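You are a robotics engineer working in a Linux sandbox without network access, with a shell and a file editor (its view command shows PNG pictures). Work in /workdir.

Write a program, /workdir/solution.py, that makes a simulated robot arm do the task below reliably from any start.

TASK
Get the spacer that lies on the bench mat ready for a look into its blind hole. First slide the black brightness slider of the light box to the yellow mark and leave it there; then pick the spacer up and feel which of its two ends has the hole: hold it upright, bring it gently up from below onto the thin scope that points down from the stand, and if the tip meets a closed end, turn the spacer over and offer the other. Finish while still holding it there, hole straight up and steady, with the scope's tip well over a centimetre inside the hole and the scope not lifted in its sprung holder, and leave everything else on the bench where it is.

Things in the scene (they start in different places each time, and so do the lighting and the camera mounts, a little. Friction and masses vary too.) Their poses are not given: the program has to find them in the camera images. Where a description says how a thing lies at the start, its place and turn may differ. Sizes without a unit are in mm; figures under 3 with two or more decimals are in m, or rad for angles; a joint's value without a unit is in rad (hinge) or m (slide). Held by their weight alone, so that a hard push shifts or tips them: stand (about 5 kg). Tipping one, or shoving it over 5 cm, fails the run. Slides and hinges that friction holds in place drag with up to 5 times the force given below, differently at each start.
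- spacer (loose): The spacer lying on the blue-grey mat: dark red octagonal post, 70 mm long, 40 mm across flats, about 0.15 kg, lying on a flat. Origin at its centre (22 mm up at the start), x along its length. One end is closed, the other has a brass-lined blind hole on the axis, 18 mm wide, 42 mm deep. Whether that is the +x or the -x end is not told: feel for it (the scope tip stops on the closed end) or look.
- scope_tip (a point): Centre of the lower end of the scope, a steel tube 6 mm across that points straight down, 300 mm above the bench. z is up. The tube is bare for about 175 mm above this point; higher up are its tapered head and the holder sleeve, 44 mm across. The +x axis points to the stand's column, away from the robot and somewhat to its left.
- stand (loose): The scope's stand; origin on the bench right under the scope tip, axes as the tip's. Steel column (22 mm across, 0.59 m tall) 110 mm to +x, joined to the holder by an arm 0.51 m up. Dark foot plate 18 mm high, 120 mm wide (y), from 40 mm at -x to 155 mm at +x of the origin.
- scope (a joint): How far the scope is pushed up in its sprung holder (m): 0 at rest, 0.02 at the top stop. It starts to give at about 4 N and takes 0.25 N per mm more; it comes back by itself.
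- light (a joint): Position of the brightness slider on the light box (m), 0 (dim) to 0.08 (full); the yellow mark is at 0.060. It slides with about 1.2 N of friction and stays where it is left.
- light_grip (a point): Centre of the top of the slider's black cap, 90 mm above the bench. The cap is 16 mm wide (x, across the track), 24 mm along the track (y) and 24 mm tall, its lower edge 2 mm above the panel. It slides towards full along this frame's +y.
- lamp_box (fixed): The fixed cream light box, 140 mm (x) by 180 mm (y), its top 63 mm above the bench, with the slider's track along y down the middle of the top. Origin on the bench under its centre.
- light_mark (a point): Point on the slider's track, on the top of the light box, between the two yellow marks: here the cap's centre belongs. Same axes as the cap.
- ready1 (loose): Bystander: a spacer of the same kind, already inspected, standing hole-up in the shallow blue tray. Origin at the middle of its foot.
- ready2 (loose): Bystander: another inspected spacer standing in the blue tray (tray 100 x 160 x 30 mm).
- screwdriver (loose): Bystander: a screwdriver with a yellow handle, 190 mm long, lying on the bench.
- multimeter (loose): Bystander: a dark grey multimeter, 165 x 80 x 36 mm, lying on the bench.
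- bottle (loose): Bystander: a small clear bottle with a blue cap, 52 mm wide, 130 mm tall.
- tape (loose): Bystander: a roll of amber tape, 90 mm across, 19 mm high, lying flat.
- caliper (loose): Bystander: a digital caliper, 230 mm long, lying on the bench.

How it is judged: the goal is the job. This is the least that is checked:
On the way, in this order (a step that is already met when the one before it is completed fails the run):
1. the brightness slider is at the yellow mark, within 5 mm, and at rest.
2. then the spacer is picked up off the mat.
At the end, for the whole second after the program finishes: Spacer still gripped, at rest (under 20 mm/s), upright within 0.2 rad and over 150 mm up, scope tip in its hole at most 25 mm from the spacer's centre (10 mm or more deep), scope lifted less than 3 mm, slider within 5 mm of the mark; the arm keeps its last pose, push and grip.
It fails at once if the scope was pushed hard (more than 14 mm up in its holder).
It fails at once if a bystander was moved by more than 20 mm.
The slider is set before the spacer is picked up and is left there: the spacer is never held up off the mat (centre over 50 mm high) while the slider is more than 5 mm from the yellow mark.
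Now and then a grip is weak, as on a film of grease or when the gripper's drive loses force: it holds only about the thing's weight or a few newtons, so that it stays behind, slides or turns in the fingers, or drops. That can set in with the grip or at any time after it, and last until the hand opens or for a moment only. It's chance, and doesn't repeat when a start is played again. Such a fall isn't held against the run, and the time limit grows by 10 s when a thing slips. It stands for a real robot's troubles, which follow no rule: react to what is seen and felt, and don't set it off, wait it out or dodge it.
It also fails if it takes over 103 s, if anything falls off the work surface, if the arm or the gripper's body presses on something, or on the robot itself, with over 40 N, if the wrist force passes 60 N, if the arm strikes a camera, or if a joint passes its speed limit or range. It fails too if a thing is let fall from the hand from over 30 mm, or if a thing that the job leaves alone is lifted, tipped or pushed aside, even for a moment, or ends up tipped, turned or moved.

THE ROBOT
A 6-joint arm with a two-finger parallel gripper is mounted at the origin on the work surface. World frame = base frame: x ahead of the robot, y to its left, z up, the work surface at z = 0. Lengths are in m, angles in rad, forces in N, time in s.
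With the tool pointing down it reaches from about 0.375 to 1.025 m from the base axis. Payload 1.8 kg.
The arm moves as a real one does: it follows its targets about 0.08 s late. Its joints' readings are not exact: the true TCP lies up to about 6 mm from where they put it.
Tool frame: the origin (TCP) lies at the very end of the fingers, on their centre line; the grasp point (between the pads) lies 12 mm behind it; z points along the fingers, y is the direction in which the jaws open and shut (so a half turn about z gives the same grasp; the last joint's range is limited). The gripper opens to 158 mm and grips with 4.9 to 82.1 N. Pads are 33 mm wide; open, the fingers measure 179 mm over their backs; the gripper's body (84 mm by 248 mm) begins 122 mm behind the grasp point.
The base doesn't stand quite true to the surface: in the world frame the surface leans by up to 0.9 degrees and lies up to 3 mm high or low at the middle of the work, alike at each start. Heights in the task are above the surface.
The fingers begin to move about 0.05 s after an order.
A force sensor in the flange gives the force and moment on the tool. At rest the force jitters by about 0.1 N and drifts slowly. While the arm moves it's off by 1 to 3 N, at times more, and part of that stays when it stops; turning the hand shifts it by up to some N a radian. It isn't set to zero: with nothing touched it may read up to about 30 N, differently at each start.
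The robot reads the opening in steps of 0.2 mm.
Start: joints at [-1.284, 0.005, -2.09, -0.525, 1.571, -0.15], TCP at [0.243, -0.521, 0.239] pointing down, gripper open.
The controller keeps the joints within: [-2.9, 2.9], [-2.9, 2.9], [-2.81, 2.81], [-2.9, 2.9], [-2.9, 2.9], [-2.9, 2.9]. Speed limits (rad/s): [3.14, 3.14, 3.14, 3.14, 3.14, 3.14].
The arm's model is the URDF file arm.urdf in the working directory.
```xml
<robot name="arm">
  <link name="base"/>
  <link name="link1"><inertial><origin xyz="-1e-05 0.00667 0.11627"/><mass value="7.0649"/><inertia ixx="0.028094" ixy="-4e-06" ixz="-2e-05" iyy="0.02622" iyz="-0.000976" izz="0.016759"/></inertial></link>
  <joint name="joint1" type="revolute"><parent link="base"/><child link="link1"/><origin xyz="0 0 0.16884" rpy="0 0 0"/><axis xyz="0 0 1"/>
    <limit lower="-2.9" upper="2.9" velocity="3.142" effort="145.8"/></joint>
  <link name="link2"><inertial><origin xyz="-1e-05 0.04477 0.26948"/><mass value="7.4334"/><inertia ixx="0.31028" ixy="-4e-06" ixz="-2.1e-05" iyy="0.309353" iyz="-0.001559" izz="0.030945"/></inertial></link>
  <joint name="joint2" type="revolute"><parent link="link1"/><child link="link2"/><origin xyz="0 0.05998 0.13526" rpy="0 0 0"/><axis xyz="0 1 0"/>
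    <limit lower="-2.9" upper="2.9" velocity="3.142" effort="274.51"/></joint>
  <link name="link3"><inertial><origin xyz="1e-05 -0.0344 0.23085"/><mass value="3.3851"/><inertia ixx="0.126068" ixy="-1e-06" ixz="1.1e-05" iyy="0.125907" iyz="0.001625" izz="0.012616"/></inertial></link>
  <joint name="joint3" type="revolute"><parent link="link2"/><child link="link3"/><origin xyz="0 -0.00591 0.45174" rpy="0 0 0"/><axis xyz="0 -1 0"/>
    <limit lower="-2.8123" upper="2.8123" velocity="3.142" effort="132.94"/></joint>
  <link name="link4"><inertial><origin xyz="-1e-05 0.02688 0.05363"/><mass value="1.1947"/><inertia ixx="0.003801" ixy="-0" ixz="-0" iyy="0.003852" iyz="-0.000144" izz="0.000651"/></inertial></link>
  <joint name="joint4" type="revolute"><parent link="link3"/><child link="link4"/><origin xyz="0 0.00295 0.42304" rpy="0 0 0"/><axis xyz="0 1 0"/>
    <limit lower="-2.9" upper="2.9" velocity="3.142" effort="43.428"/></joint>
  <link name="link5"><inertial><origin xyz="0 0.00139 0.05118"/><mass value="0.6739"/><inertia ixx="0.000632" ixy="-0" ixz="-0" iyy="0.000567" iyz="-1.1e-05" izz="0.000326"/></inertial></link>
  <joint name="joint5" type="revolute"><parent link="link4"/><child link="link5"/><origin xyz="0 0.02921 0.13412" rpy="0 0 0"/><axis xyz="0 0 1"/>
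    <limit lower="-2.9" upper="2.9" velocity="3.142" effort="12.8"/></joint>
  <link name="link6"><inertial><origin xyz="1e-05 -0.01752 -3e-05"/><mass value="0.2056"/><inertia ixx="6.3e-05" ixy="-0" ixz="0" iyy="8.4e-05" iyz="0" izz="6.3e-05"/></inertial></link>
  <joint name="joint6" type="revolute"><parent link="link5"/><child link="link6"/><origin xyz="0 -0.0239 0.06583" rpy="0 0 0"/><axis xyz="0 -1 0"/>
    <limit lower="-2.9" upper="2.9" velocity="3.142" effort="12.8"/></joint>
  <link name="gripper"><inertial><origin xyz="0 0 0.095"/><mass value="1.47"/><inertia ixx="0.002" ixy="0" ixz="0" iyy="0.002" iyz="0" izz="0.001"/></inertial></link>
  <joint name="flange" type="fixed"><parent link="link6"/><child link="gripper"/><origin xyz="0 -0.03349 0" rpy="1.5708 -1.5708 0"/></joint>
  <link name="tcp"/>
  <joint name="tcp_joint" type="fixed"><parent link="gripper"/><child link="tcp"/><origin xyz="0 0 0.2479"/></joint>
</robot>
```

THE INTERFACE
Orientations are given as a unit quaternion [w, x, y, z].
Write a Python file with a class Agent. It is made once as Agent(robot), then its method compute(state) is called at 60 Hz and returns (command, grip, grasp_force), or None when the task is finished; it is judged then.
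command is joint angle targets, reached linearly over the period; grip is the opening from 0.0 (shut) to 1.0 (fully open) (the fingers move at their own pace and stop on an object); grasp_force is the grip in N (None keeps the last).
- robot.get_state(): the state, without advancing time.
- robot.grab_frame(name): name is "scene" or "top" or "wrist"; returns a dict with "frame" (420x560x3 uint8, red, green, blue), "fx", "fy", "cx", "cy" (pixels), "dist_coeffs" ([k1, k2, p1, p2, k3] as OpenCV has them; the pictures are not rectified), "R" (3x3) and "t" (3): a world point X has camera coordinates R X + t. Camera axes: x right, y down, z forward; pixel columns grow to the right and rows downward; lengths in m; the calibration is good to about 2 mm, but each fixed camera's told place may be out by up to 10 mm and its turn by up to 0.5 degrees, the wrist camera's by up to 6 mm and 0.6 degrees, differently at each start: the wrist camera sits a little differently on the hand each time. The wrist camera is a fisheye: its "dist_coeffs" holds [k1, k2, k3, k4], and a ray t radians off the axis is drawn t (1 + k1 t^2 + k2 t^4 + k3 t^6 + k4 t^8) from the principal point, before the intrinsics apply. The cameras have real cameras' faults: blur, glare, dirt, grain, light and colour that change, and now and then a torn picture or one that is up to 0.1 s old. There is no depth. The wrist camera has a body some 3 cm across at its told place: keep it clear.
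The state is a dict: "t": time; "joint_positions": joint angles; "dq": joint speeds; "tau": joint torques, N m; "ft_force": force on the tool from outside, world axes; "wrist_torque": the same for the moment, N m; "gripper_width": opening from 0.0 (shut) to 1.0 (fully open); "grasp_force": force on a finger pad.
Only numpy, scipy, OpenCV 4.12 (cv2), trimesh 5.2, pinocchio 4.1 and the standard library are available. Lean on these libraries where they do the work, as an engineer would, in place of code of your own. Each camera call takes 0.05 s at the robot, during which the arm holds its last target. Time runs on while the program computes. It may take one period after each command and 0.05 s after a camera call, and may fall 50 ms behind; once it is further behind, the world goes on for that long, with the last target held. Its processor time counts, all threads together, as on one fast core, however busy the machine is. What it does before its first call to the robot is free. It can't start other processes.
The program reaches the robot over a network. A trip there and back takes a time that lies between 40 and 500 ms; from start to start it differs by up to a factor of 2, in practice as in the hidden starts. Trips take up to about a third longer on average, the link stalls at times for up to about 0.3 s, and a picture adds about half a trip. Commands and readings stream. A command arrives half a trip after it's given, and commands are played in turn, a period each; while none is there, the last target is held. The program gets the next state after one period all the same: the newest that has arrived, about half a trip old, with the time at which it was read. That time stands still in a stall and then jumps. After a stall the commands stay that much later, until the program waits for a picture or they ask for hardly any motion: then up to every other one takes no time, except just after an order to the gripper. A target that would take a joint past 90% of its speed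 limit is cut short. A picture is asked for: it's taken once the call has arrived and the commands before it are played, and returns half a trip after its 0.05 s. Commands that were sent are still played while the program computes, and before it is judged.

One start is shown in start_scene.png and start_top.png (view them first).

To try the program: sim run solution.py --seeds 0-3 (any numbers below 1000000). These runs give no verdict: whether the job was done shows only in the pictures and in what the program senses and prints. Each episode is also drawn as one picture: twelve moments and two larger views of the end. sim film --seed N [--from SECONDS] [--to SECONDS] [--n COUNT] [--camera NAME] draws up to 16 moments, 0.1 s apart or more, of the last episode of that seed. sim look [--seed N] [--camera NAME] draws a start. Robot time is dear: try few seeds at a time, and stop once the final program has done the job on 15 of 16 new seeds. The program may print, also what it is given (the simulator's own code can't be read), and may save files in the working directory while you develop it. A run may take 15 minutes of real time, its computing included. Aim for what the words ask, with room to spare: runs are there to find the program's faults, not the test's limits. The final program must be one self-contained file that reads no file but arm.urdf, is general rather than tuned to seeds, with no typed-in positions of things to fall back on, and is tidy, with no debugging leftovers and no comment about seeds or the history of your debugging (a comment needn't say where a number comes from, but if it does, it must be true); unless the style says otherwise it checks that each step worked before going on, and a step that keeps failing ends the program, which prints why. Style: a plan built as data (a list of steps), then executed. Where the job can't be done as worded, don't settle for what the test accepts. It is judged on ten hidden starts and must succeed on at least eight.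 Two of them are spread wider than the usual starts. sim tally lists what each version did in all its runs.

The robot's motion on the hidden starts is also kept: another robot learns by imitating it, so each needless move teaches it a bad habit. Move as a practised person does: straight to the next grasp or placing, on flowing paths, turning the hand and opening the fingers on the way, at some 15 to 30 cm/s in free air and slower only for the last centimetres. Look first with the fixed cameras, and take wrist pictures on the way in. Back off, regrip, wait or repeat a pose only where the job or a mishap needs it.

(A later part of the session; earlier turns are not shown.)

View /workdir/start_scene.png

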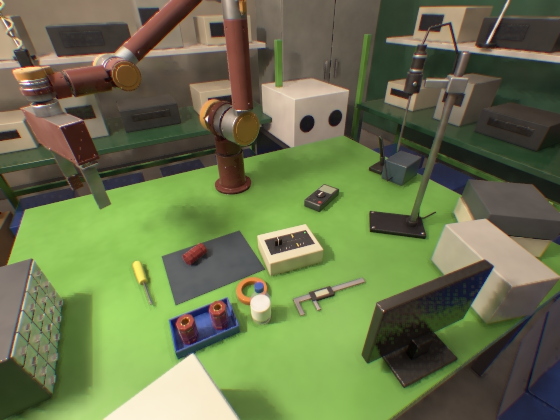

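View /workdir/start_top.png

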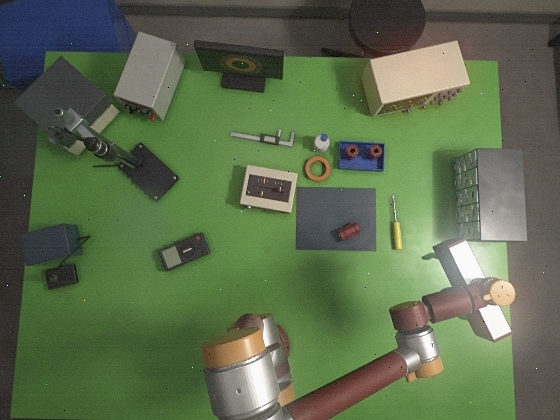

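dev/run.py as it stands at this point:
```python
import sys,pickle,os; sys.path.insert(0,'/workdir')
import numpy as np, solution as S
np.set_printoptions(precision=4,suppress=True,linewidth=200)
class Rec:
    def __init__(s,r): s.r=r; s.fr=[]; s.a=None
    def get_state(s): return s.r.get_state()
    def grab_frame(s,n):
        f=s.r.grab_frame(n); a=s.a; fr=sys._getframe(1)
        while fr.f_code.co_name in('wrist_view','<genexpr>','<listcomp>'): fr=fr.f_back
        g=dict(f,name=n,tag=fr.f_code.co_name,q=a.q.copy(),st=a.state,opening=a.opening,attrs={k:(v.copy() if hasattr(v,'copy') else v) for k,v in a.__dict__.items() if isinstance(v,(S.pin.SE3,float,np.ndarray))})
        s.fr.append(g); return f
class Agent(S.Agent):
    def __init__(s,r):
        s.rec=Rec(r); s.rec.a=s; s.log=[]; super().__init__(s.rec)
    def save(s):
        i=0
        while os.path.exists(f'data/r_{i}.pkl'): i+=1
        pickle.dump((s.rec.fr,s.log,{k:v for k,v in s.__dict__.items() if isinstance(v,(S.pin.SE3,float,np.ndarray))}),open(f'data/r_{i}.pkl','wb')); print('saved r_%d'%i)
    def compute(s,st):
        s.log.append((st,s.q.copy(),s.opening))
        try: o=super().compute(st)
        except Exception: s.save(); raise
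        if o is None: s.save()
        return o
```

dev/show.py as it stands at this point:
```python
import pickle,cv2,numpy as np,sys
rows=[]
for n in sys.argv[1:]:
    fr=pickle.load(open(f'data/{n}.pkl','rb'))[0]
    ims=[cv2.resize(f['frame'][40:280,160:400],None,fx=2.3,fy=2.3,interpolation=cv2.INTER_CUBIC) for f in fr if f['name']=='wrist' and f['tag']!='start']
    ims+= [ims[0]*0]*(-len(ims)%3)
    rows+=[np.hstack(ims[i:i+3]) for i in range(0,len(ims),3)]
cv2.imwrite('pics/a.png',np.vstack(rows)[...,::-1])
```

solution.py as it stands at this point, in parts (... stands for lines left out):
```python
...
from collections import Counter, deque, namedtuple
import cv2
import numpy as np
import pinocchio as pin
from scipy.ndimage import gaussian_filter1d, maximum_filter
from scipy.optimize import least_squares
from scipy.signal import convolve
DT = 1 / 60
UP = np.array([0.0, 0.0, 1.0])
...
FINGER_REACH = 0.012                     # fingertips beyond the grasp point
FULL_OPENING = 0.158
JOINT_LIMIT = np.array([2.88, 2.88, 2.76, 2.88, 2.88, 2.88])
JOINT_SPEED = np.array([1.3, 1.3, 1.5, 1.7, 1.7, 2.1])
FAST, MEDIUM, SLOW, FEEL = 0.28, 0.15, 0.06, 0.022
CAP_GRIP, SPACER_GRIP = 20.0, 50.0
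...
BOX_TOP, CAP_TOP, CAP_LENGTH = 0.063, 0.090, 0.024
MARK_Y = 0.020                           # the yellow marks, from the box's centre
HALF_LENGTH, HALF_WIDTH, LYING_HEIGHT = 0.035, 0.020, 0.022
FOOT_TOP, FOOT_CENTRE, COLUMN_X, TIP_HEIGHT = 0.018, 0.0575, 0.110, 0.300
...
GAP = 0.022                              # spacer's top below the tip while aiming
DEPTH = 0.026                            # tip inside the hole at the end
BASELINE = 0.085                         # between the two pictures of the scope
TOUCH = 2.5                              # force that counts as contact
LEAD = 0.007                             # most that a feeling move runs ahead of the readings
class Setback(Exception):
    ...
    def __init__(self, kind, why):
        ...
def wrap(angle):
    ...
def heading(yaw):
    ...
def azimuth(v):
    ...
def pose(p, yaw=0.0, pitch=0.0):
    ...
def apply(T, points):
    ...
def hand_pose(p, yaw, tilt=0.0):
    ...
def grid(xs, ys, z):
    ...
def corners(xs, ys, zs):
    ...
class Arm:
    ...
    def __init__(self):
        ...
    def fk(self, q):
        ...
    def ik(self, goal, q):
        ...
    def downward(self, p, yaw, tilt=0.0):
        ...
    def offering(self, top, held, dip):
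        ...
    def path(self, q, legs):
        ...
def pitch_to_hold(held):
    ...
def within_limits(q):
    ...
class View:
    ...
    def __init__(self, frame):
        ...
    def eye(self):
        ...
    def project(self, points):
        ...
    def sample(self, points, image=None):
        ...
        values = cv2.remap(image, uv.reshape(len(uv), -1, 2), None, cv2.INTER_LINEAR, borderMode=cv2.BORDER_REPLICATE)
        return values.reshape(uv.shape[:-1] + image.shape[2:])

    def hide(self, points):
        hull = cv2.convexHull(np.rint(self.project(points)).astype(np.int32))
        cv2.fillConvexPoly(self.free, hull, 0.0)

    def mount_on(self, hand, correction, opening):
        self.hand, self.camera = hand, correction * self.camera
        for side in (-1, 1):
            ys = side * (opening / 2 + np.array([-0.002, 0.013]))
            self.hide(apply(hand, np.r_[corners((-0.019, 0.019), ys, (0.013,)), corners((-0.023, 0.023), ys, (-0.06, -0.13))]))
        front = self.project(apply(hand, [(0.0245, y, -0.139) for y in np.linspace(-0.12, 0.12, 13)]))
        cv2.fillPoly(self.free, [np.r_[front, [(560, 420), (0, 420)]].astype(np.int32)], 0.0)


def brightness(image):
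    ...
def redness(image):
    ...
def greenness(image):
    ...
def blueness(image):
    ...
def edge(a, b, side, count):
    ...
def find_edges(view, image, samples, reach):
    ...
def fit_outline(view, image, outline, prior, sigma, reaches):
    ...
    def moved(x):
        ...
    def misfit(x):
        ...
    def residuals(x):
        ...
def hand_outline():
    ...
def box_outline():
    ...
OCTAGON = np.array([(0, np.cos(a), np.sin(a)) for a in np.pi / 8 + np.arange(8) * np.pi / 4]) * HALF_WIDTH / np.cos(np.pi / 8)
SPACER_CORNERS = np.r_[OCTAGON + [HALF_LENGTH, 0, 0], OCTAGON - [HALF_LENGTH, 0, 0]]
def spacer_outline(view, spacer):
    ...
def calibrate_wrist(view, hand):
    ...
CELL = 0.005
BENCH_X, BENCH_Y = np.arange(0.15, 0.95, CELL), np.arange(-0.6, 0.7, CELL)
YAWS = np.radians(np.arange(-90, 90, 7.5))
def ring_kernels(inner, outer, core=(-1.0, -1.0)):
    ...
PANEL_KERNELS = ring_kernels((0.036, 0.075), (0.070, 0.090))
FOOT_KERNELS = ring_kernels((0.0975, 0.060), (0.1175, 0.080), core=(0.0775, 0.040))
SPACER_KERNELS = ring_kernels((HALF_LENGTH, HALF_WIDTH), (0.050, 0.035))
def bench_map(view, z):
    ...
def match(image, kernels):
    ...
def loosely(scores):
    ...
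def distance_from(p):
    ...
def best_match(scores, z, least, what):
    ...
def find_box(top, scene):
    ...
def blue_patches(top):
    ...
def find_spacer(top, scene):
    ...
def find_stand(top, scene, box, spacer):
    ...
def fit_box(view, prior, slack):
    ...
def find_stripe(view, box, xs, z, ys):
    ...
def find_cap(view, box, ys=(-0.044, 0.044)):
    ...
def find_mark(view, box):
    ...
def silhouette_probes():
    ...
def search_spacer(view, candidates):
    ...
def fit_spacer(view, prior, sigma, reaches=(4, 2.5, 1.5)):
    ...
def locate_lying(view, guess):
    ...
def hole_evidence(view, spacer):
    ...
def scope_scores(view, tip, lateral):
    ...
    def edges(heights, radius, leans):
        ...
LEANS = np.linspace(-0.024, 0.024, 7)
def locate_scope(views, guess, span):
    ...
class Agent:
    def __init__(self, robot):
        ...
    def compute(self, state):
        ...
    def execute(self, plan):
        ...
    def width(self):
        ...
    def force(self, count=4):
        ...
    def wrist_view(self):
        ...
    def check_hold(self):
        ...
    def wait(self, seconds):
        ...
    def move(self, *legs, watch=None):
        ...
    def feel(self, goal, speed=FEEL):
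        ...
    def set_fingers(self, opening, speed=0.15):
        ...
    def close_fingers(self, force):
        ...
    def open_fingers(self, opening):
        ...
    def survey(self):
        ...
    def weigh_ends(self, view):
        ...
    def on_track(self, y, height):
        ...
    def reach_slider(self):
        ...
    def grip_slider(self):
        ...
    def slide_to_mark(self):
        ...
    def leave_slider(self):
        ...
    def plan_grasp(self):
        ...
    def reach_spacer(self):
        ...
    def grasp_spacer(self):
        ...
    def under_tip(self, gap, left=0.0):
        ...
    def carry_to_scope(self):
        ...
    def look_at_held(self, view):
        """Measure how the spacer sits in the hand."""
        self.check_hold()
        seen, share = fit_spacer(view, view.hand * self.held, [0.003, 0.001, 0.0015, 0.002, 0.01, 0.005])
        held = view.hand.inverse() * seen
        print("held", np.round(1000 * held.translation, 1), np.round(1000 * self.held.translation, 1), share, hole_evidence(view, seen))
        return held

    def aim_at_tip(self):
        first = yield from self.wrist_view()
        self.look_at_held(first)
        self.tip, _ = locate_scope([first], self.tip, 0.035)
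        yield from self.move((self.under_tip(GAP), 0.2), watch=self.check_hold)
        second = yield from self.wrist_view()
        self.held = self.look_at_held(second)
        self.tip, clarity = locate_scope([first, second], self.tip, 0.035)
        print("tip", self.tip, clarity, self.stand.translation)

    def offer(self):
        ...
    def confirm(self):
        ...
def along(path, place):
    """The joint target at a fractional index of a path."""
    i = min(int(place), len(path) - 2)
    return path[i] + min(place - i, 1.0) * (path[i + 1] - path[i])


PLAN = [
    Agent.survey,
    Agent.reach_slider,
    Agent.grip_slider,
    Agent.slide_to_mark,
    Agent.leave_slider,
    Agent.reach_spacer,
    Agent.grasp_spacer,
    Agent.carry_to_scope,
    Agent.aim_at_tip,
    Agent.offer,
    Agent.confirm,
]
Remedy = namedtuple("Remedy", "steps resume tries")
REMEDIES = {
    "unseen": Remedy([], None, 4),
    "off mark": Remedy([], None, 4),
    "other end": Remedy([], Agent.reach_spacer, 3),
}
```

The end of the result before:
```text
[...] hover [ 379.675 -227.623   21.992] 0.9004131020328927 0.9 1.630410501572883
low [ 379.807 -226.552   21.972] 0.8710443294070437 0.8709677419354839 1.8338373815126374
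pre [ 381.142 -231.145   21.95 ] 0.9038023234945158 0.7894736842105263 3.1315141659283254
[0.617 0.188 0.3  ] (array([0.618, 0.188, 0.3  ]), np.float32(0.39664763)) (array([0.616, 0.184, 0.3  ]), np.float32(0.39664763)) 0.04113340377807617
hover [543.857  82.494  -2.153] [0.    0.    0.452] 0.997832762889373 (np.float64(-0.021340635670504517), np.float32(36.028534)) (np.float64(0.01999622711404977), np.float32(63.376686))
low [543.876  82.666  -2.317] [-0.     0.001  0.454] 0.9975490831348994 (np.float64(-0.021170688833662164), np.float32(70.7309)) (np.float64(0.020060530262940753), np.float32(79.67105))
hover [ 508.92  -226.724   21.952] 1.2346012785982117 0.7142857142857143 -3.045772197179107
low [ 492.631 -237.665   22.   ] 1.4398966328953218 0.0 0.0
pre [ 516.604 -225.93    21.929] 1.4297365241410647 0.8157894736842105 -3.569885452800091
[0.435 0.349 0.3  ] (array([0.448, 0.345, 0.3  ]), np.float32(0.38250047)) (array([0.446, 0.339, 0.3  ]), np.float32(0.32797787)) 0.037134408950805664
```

```bash
cd /workdir; sim run dev/run.py --seeds 0-1
```

```text
seed 0: ran (21.0 s, 0.44 s of it while the program computed)
  peaks (forces smoothed over 0.04 s; joint_speed as a share of its limit): {'wrist_N': 23.78, 'joint_speed': 0.41}
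  printed:
    slider -3.2 mm from the mark
    6.7 s, slide_to_mark: the slider is not at the mark
    slider -0.3 mm from the mark
    held [-0.9  0.3  2.4] [0.7 0.  1.9] 0.5555555555555556 4.0
    held [ 0.5 -0.2  2.3] [0.7 0.  1.9] 0.4074074074074074 3.6186881065368652
    tip [0.6149 0.1843 0.2963] 0.41298234 [0.6169 0.188  0.    ]
    held [ 0.2 -0.2  2.9] [ 0.5 -0.2  2.3] 0.4444444444444444 3.015144109725952
    Done: the spacer is on the scope, hole up.
    saved r_0
seed 1: ran (24.53 s, 0.41 s of it while the program computed)
  peaks (forces smoothed over 0.04 s; joint_speed as a share of its limit): {'wrist_N': 9.51, 'joint_speed': 0.66}
  printed:
    slider -6.4 mm from the mark
    7.0 s, slide_to_mark: the slider is not at the mark
    slider -0.2 mm from the mark
    10.5 s, grasp_spacer: the spacer has to be taken from its other end
    held [ 1.8 -0.3  2.6] [ 0.7 -0.   1.9] 0.7857142857142857 -4.0
    held [ 2.1 -0.5  2.8] [ 0.7 -0.   1.9] 0.8518518518518519 0.02378026582300663
    tip [0.4456 0.3395 0.2982] 0.27615055 [0.435  0.3494 0.    ]
    held [ 1.8 -0.7  4.1] [ 2.1 -0.5  2.8] 1.0 2.341918468475342
    Done: the spacer is on the scope, hole up.
    saved r_1
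seed 0 drawn, picture: /workdir/pics/film_16_0.png
seed 1 drawn, picture: /workdir/pics/film_16_1.png
2 run
```

```bash
cd /workdir; cat > dev/show.py <<'E'
import pickle,cv2,numpy as np,sys
sys.path.insert(0,'.'); import solution
rows=[]
for n in sys.argv[1:]:
    fr=pickle.load(open(f'data/r_{n}.pkl','rb'))[0]; ims=[]
    for f in fr:
        if f['name']=='wrist' and f['tag']!='survey':
            a=f['frame'][170:250,240:320].astype(float); a=(255*(a/a.max())**.8).astype('u1')
            a=cv2.resize(a,None,fx=4,fy=4,interpolation=cv2.INTER_CUBIC); cv2.putText(a,f"{n} {f['tag']} {f['st']['t']:.1f}",(3,14),0,.45,(255,0,255),1); ims.append(a)
    ims+= [ims[0]*0]*(-len(ims)%6)
    rows+=[np.hstack(ims[i:i+6]) for i in range(0,len(ims),6)]
cv2.imwrite('pics/a.png',np.vstack(rows)[...,::-1])
E
python3 dev/show.py 0 1
cat > dev/trace.py <<'E'
import pickle,numpy as np,sys
sys.path.insert(0,'.'); import solution as S; A=S.Arm()
np.set_printoptions(precision=1,suppress=True,linewidth=200)
L=pickle.load(open(f'data/r_{sys.argv[1]}.pkl','rb'))[1]; a,b=map(float,sys.argv[2:4])
for st,q,o in L[::int(sys.argv[4])]:
    if a<st['t']<b: print(f"{st['t']:.2f}",st['ft_force'],f"w {st['gripper_width']*158:.1f} o {o*1000:.0f} gf {st['grasp_force']:.1f}",A.fk(st['joint_positions']).translation*1000,A.fk(q).translation*1000)
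E
python3 dev/trace.py 0 3.5 21 12;python3 dev/trace.py 1 4 8.5 10
```

View /workdir/pics/a.png

View /workdir/pics/film_16_1.png

```text
3.52 [-3.   2.9 -9.7] w 100.1 o 100 gf 0.0 [412.5 -33.7 156.4] [436.   28.8 142.2]
3.75 [-3.6  3.7 -9. ] w 100.1 o 100 gf 0.0 [431.1  20.7 145.2] [440.  40. 140.]
4.22 [-4.3  2.  -8.1] w 100.1 o 88 gf 0.0 [439.7  39.6 140.4] [440.   40.  139.9]
4.41 [-4.4  2.6 -8.1] w 93.4 o 57 gf 0.0 [439.9  39.7 140. ] [440.8  37.3 131.3]
4.60 [-4.4  2.5 -7.5] w 68.1 o 46 gf 0.0 [443.5  39.3 138.2] [442.5  31.1 108.3]
4.82 [-4.4  1.7 -9. ] w 46.7 o 46 gf 0.0 [445.5  35.  115.4] [442.9  29.6  91.3]
5.01 [-3.9  1.3 -8.5] w 46.1 o 46 gf 0.0 [446.2  32.6  96.6] [442.9  29.6  84.5]
5.22 [-4.3  1.6 -8.5] w 46.1 o 34 gf 0.0 [444.4  31.6  85.4] [442.9  29.6  84.3]
5.42 [-4.6  1.8 -8.2] w 37.6 o 10 gf 0.0 [443.9  30.2  84.7] [442.9  29.6  84.3]
5.59 [-5.6  1.  -6.5] w 23.9 o 0 gf 20.0 [443.4  29.1  84.5] [442.9  29.6  84.3]
5.82 [-3.1  1.4 -8.1] w 23.9 o 0 gf 20.0 [443.4  29.1  84.5] [442.9  30.2  84.3]
6.02 [-2.8  1.4 -8.4] w 23.9 o 0 gf 20.0 [443.4  29.1  84.5] [442.5  39.1  84.3]
6.22 [  2.2  -4.6 -14.9] w 23.9 o 0 gf 20.0 [443.2  32.2  84.6] [441.9  54.8  84.3]
6.40 [ 10.2  -2.  -24.4] w 23.9 o 0 gf 20.0 [442.6  46.3  84.7] [441.3  68.5  84.3]
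6.62 [ 12.3  -1.  -22.6] w 23.9 o 0 gf 20.0 [442.1  62.   84.8] [441.2  72.   84.3]
7.07 [ 11.7  -1.6 -21.9] w 23.9 o 0 gf 20.0 [441.9  67.4  84.9] [441.2  72.   84.3]
7.27 [ 11.2  -1.5 -22.1] w 23.9 o 0 gf 20.0 [441.9  67.4  84.8] [441.1  73.9  84.3]
7.45 [ 13.6  -1.8 -24.7] w 23.9 o 0 gf 20.0 [441.8  68.7  84.9] [441.1  75.2  84.3]
7.96 [ 11.4  -1.6 -21. ] w 23.9 o 44 gf 20.0 [441.8  70.5  84.9] [441.1  75.2  84.3]
8.13 [ -6.9   3.6 -10.5] w 32.3 o 76 gf 0.0 [438.2  73.   82.9] [441.1  75.2  85.3]
8.33 [-5.6  0.4 -9.2] w 65.5 o 80 gf 0.0 [438.6  73.5  83.1] [441.1  75.2 102. ]
8.53 [ -4.7   3.2 -10. ] w 79.6 o 80 gf 0.0 [438.1  74.8  91.4] [440.7  72.3 129.6]
8.75 [-3.2  2.3 -7.7] w 80.1 o 80 gf 0.0 [439.8  75.  122.3] [435.8  38.1 139.1]
8.96 [-5.6  1.2 -7.8] w 80.1 o 80 gf 0.0 [436.5  50.9 138.2] [428.1 -16.5 136.5]
9.15 [-4.2  0.5 -7.9] w 80.1 o 80 gf 0.0 [432.2  -0.1 138.2] [420.4 -71.4 133.7]
9.36 [-5.8  0.3 -8.1] w 80.1 o 80 gf 0.0 [422.7 -57.  135.3] [ 412.6 -126.4  130.9]
9.55 [-5.1 -1.8 -8. ] w 80.1 o 80 gf 0.0 [ 415.  -109.4  131.9] [ 405.  -177.9  126.2]
9.75 [-5.8 -5.2 -6.6] w 80.1 o 80 gf 0.0 [ 407.3 -156.4  128. ] [ 398.3 -201.   106.1]
9.96 [-6.1 -3.9 -7.3] w 80.1 o 80 gf 0.0 [ 402.9 -192.1  114.5] [ 393.4 -207.6   84.1]
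10.13 [-4.8 -3.4 -8.7] w 80.1 o 80 gf 0.0 [ 398.7 -201.3   92.7] [ 392.5 -208.7   80.4]
10.61 [-5.3 -3.8 -6.3] w 80.1 o 62 gf 0.0 [ 393.7 -208.1   81.2] [ 392.5 -208.8   80. ]
10.80 [-5.5 -3.5 -5.9] w 68.1 o 62 gf 0.0 [ 392.9 -208.7   80.5] [ 390.4 -214.    68.3]
11.00 [-4.6 -3.5 -5.9] w 62.1 o 62 gf 0.0 [ 392.3 -213.1   72.6] [ 386.1 -224.4   44. ]
11.19 [-6.1 -3.4 -6.8] w 62.1 o 62 gf 0.0 [ 387.7 -222.4   50. ] [ 383.1 -229.8   29. ]
11.40 [-5.3 -4.2 -6.6] w 62.1 o 62 gf 0.0 [ 383.4 -229.3   30.4] [ 382.  -231.2   24.1]
11.61 [-5.6 -3.8 -6.4] w 62.1 o 50 gf 0.0 [ 382.  -231.3   24. ] [ 381.9 -231.3   23.9]
11.81 [-5.2 -3.7 -6.1] w 51.3 o 26 gf 0.0 [ 382.2 -231.5   24. ] [ 381.9 -231.3   23.9]
12.01 [-4.7 -4.1 -6.6] w 39.8 o 2 gf 50.0 [ 382.1 -231.4   24. ] [ 381.9 -231.3   23.9]
12.18 [-4.7 -4.  -6.2] w 39.8 o 0 gf 50.0 [ 382.1 -231.4   24. ] [ 382.8 -230.2   27.7]
12.40 [-5.3 -3.5 -9.3] w 39.8 o 0 gf 50.0 [ 381.4 -230.9   24.4] [ 388.9 -222.2   55.3]
12.61 [-6.4 -2.3 -8.5] w 39.8 o 0 gf 50.0 [ 380.7 -223.4   46. ] [ 397.2 -211.3   92.8]
12.81 [-5.6 -3.1 -7.5] w 39.8 o 0 gf 50.0 [ 390.  -214.1   84.4] [ 407.4 -191.6  125. ]
12.99 [-5.7 -5.6 -6.9] w 39.8 o 0 gf 50.0 [ 398.8 -198.8  115.2] [ 423.  -145.6  141.5]
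13.20 [-5.6 -5.1 -6.6] w 39.8 o 0 gf 50.0 [ 414.5 -156.2  135. ] [439.7 -94.1 154.7]
13.37 [-4.5 -4.8 -9.4] w 39.8 o 0 gf 50.0 [ 428.7 -112.5  145.6] [456.5 -42.6 167.9]
13.59 [ -3.8  -5.4 -10.3] w 39.8 o 0 gf 50.0 [448.4 -53.8 162.1] [473.2   8.8 181.1]
13.81 [ -5.7  -6.9 -10.1] w 39.8 o 0 gf 50.0 [466.    0.1 176. ] [489.9  60.3 194.3]
14.01 [ -4.5  -5.9 -10.5] w 39.8 o 0 gf 50.0 [482.8  49.3 188.6] [506.7 111.7 207.5]
14.18 [ -4.9  -3.9 -12.9] w 39.8 o 0 gf 50.0 [498.8  93.4 200.7] [523.  162.  220.4]
14.41 [ -2.2  -3.7 -14.4] w 39.8 o 0 gf 50.0 [517.2 151.  215.5] [531.4 187.8 227. ]
14.58 [ -2.3  -1.4 -15.5] w 39.8 o 0 gf 50.0 [525.3 180.3 221.3] [531.8 188.9 227.3]
15.04 [ -3.4  -2.8 -14.6] w 39.8 o 0 gf 50.0 [529.8 188.7 225.7] [535.7 188.8 227.8]
15.25 [ -3.9  -2.1 -14.5] w 39.8 o 0 gf 50.0 [533.4 189.2 226.5] [564.6 187.8 231.9]
15.44 [ -3.4  -2.9 -13.7] w 39.8 o 0 gf 50.0 [557.6 187.8 231. ] [601.7 186.5 237.1]
15.65 [ -0.9  -4.4 -14.7] w 39.8 o 0 gf 50.0 [597.7 186.2 236.4] [616.6 186.  239.2]
16.12 [ -2.8  -2.5 -14.2] w 39.8 o 0 gf 50.0 [616.7 186.3 238.3] [616.9 185.9 239.3]
16.32 [ -3.2  -2.6 -14. ] w 39.8 o 0 gf 50.0 [616.6 186.3 238.3] [616.5 185.1 241. ]
16.52 [ -2.9  -2.4 -14.6] w 39.8 o 0 gf 50.0 [616.2 186.3 238.8] [615.2 182.4 246.6]
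16.73 [ -3.   -1.4 -14.5] w 39.8 o 0 gf 50.0 [614.7 186.5 244. ] [615.  181.9 247.6]
16.93 [ -2.4  -3.1 -14.3] w 39.8 o 0 gf 50.0 [614.8 183.8 248. ] [615.  181.9 248.2]
17.13 [ -2.5  -2.7 -13.8] w 39.8 o 0 gf 50.0 [614.9 182.4 248. ] [615.  181.9 251.5]
17.32 [ -3.   -2.9 -14.8] w 39.8 o 0 gf 50.0 [614.2 182.1 250. ] [615.  181.9 255.6]
17.53 [ -2.8  -3.  -15.5] w 39.8 o 0 gf 50.0 [615.  181.8 255.4] [615.  181.9 259.3]
17.73 [ -3.7  -2.5 -15.1] w 39.8 o 0 gf 50.0 [614.8 181.9 258.4] [615.  181.9 263.6]
17.93 [ -2.7  -2.4 -14. ] w 39.8 o 0 gf 50.0 [615.  181.8 263.2] [615.  181.9 267.8]
18.12 [ -2.7  -2.6 -14.4] w 39.8 o 0 gf 50.0 [615.  181.8 267.1] [615.  181.9 272.1]
18.32 [ -2.6  -3.2 -14.4] w 39.8 o 0 gf 50.0 [615.  181.8 271.3] [615.  181.9 276.2]
18.53 [ -3.   -3.  -13.8] w 39.8 o 0 gf 50.0 [615.  181.8 275.5] [615.  181.9 279.9]
18.70 [ -2.7  -3.1 -14.9] w 39.8 o 0 gf 50.0 [614.7 181.8 277.4] [615.  181.9 283.5]
18.93 [ -2.5  -2.9 -14.4] w 39.8 o 0 gf 50.0 [615.  181.9 282. ] [615.  181.9 286.4]
19.12 [ -2.7  -2.8 -14.2] w 39.8 o 0 gf 50.0 [615.  181.8 284.6] [615.  181.9 287.6]
19.33 [ -3.1  -2.9 -14.9] w 39.8 o 0 gf 50.0 [615.2 181.8 287.6] [615.  181.9 287.6]
4.41 [ 1.1  1.6 -1.7] w 100.1 o 98 gf 0.0 [539.9  81.  140.4] [540.7  81.1 140. ]
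4.58 [ 1.8  1.6 -2.1] w 100.1 o 72 gf 0.0 [540.4  81.  140.2] [541.4  80.2 138.2]
4.77 [ 1.5  2.  -1.8] w 81.9 o 47 gf 0.0 [541.1  81.  139.6] [546.3  73.3 125.8]
4.93 [ 0.5  3.1 -0.8] w 61.7 o 46 gf 0.0 [544.   80.8 134.5] [551.9  65.2 108.1]
5.09 [ 1.1  1.9 -1.7] w 46.9 o 46 gf 0.0 [550.   71.6 118. ] [553.2  63.5  94.4]
5.27 [ 2.4  1.9 -2.3] w 46.1 o 46 gf 0.0 [555.9  65.1 102. ] [553.2  63.5  87.1]
5.42 [ 1.3  1.5 -3.2] w 46.1 o 44 gf 0.0 [553.9  64.1  90. ] [553.2  63.5  86.2]
5.58 [ 1.4  2.  -1.9] w 46.1 o 24 gf 0.0 [553.6  63.7  86.5] [553.2  63.5  86.2]
5.77 [ 1.1  1.9 -2. ] w 33.4 o 4 gf 0.0 [553.7  63.5  86.6] [553.2  63.5  86.2]
5.93 [ 2.4  1.2 -2.7] w 23.9 o 0 gf 20.0 [553.6  63.3  86.5] [553.2  63.5  86.2]
6.10 [ 2.   1.4 -2.2] w 23.9 o 0 gf 20.0 [553.6  63.2  86.5] [552.8  64.2  86.2]
6.22 [ 2.7  1.5 -2.6] w 23.9 o 0 gf 20.0 [553.6  63.3  86.5] [549.5  71.   86.2]
6.43 [ 9.3  0.2 -4.3] w 23.9 o 0 gf 20.0 [553.5  63.4  86.5] [543.9  82.6  86.2]
6.60 [ 5.3 -1.4  3.3] w 23.9 o 0 gf 20.0 [549.8  71.2  86.5] [538.3  94.   86.2]
6.73 [ 4.3 -2.7  5.1] w 23.9 o 0 gf 20.0 [545.3  80.5  86.6] [535.4 100.   86.2]
6.91 [ 3.4 -1.5  5.2] w 23.9 o 0 gf 20.0 [540.2  91.2  86.7] [535.2 100.5  86.2]
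7.35 [ 3.8 -2.3  5.7] w 23.9 o 0 gf 20.0 [538.6  94.5  86.7] [535.1 100.7  86.2]
7.51 [ 3.7 -2.2  6.1] w 23.9 o 0 gf 20.0 [538.6  94.5  86.7] [533.7 103.5  86.2]
7.69 [ 4.1 -2.7  5.9] w 23.9 o 0 gf 20.0 [538.1  95.7  86.7] [532.4 106.1  86.2]
7.86 [ 3.6 -1.9  6. ] w 23.9 o 0 gf 20.0 [536.4  99.2  86.8] [532.4 106.2  86.2]
8.25 [ 3.8 -2.5  6.1] w 23.9 o 56 gf 20.0 [536.  100.   86.7] [532.4 106.2  86.2]
8.44 [ 0.3  2.2 -3.2] w 41.2 o 80 gf 0.0 [531.2 102.4  83.4] [532.4 106.2  88.5]
```

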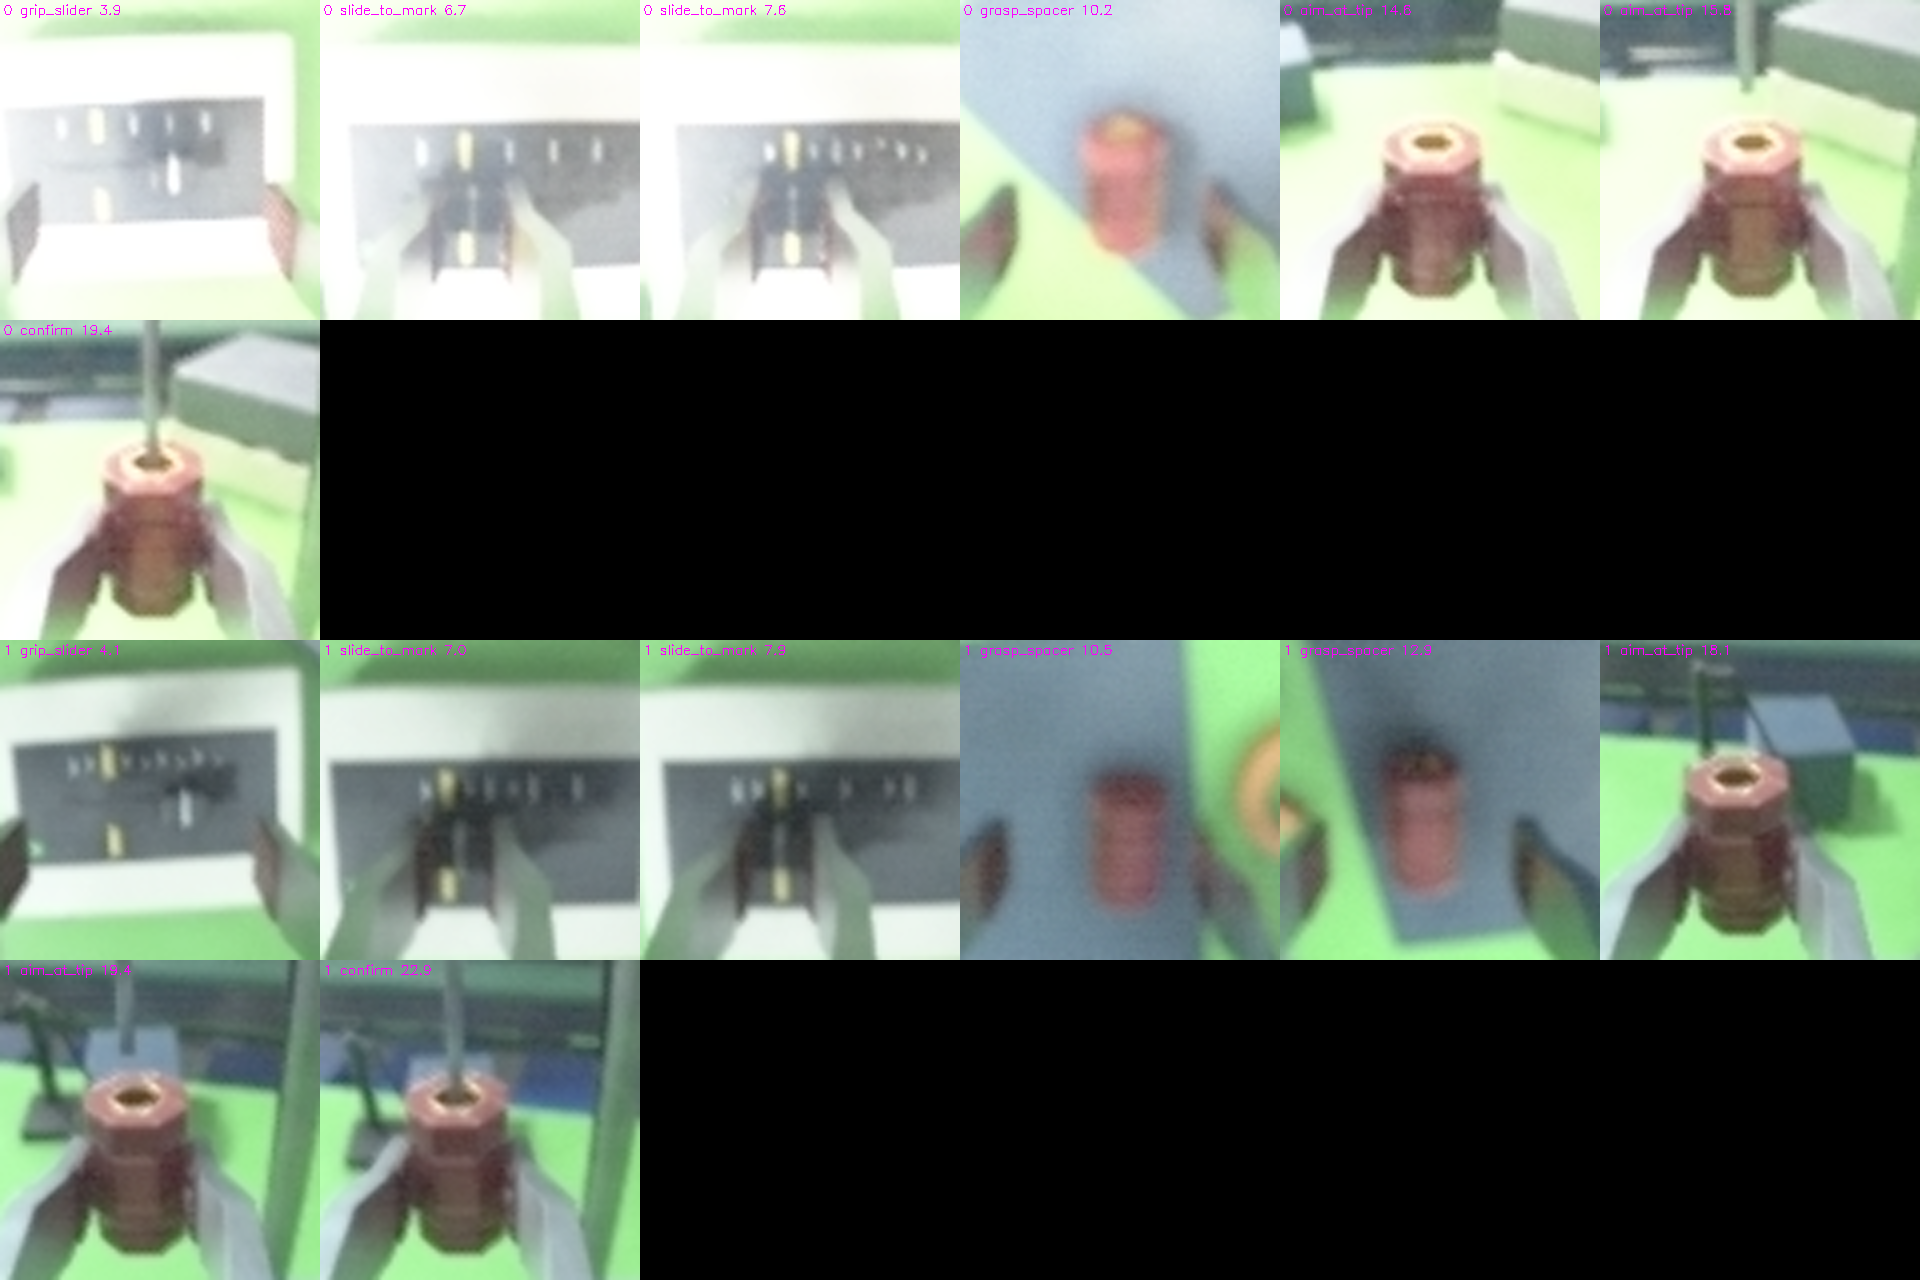

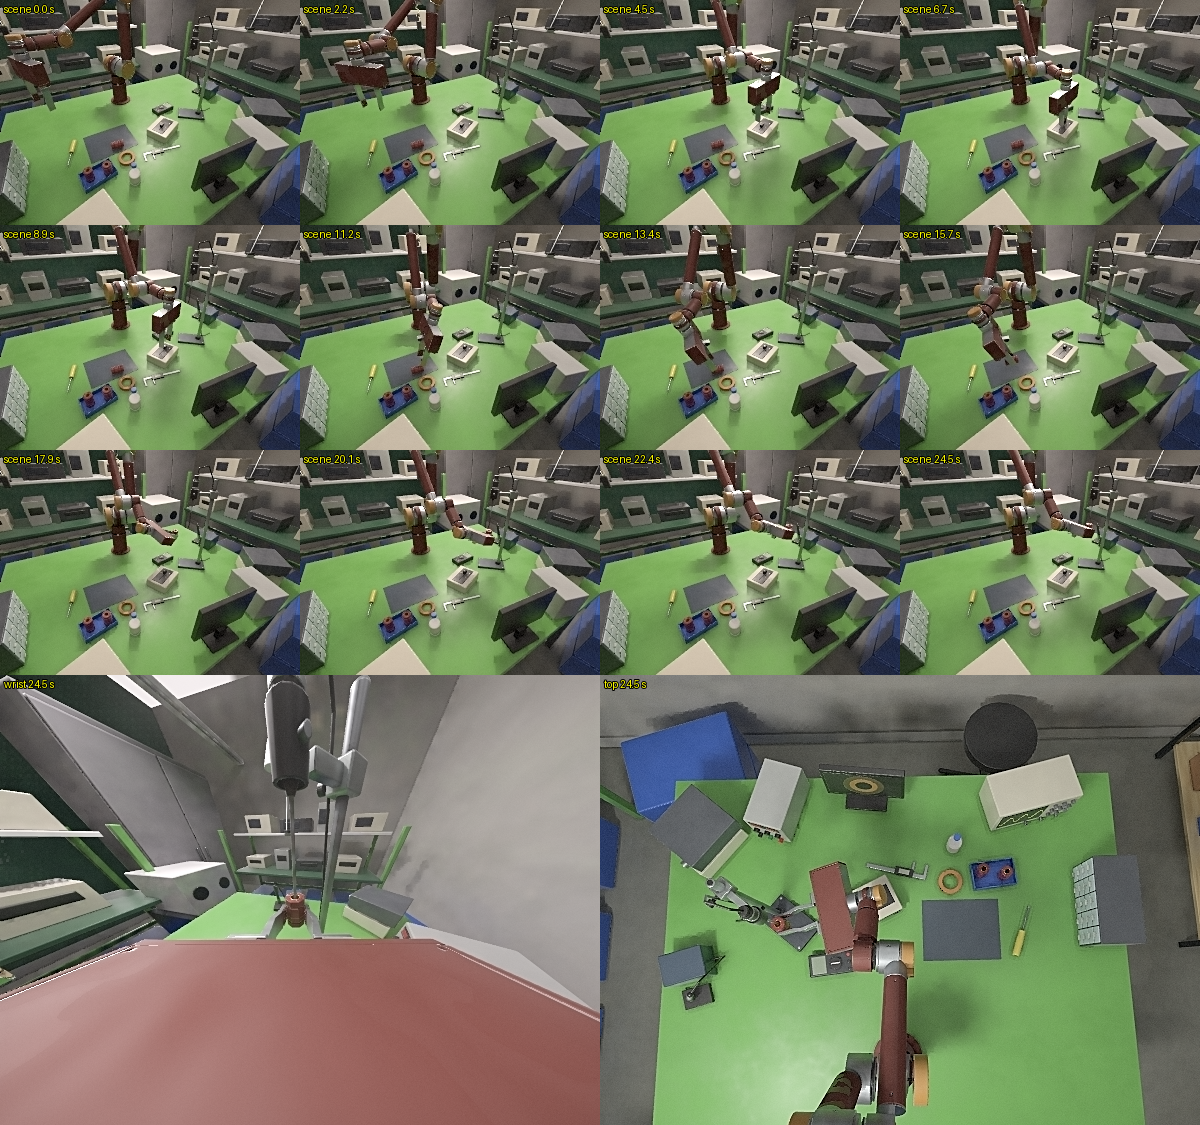

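```bash
cd /workdir; cat > dev/lib.py <<'E'
import sys,pickle,time; sys.path.insert(0,'.'); from solution import *
np.set_printoptions(precision=1,suppress=True,linewidth=200)
A=Arm()
def load(n):
    fr,log,fin=pickle.load(open(f'data/r_{n}.pkl','rb'))
    for f in fr:
        v=View(f); a=f['attrs']
        if f['name']=='wrist' and f['tag']!='survey': v.mount_on(v.camera.inverse()*a['mount'],a['correction'],max(f['st']['gripper_width']*.158,f['opening']))
        f['v']=v
    return fr,log,fin
def crop(v,c,pts=(),r=36,k=5,txt=''):
    o=np.rint(v.project(c)).astype(int)-r
    a=cv2.getRectSubPix(v.image,(2*r,2*r),tuple(o+r-.5)); a=(255*(a/a.max())**.8); a=cv2.resize(a,None,fx=k,fy=k,interpolation=cv2.INTER_CUBIC).clip(0,255).astype('u1')
    if len(pts):
        for u,fr in zip(v.project(pts),v.sample(pts,v.free)): cv2.circle(a,tuple(((u-o+.5)*k).astype(int)),1,(0,0,255) if fr>.99 else (255,255,0),-1)
    cv2.putText(a,txt,(3,14),0,.45,(255,0,255),1); return a
def sheet(ims,n=5,name='a'):
    ims=ims+[ims[0]*0]*(-len(ims)%n); cv2.imwrite(f'pics/{name}.png',np.vstack([np.hstack(ims[i:i+n]) for i in range(0,len(ims),n)])[...,::-1])
E
cat > dev/t5.py <<'E'
from lib import *
ims=[]
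for n in(0,1):
    fr,log,fin=load(n)
    for f in fr:
        v=f['v']
        if f['tag'] in('aim_at_tip','confirm'):
            P=v.hand*f['attrs']['held']; sg=np.array([0.003, 0.001, 0.0015, 0.002, 0.01, 0.005])
            T,s=fit_spacer(v,P,sg); T2,s2=fit_outline(v,v.image,spacer_outline(v,T),T,sg,(1.5,1.5))
            print(n,(v.hand.inverse()*T).translation*1000,s,(v.hand.inverse()*T2).translation*1000,s2)
            ims.append(crop(v,T.translation,apply(T2,spacer_outline(v,T2)[:,0])))
    v.image=np.repeat((v.image[...,0]-v.image[...,1]+90).clip(0,255)[...,None],3,-1); ims.append(crop(v,T.translation))
    for st,q,o in log:
        if abs(st['t']-7.3+.25*(n==0))<.02:
            a,b=A.fk(q),A.fk(st['joint_positions']); print((a.translation-b.translation)*1000,(a.rotation-b.rotation)[:,2]*293,(q-st['joint_positions'])*1000)
sheet(ims,4)
E
python3 dev/t5.py
```

View /workdir/pics/a.png

```text
0 [-0.9  0.3  2.4] 0.5555555555555556 [-1.7  0.4  2.9] 0.4693640929002028
0 [ 0.5 -0.2  2.3] 0.4074074074074074 [ 2.9 -0.5  2.2] 0.41156910083912035
0 [ 0.2 -0.2  2.9] 0.4444444444444444 [-0.5 -0.3  3.8] 0.2980086122240339
[-0.7  4.5 -0.6] [-0.9  1.1 -0. ] [7.8 1.1 1.9 4.2 3.6 3. ]
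[-0.7  4.5 -0.6] [-1.   1.1 -0. ] [7.9 1.1 1.9 4.2 3.6 3. ]
[-0.7  4.6 -0.6] [-1.   1.1 -0. ] [7.9 1.1 1.9 4.2 3.7 3.1]
1 [ 1.8 -0.3  2.6] 0.7857142857142857 [ 2.7 -0.6  2.5] 0.8214285714285714
1 [ 2.1 -0.5  2.8] 0.8518518518518519 [ 2.7 -0.2  2.8] 0.9206753483525029
1 [ 1.8 -0.7  4.1] 1.0 [ 2.5 -0.5  3.8] 0.8933640939218027
[-3.5  6.  -0.5] [-1.3  1.4 -0. ] [ 8.5 -3.2 -3.1  4.3  5.   3.6]
[-3.4  6.  -0.5] [-1.3  1.5 -0. ] [ 8.6 -3.2 -3.1  4.3  5.   3.6]
```

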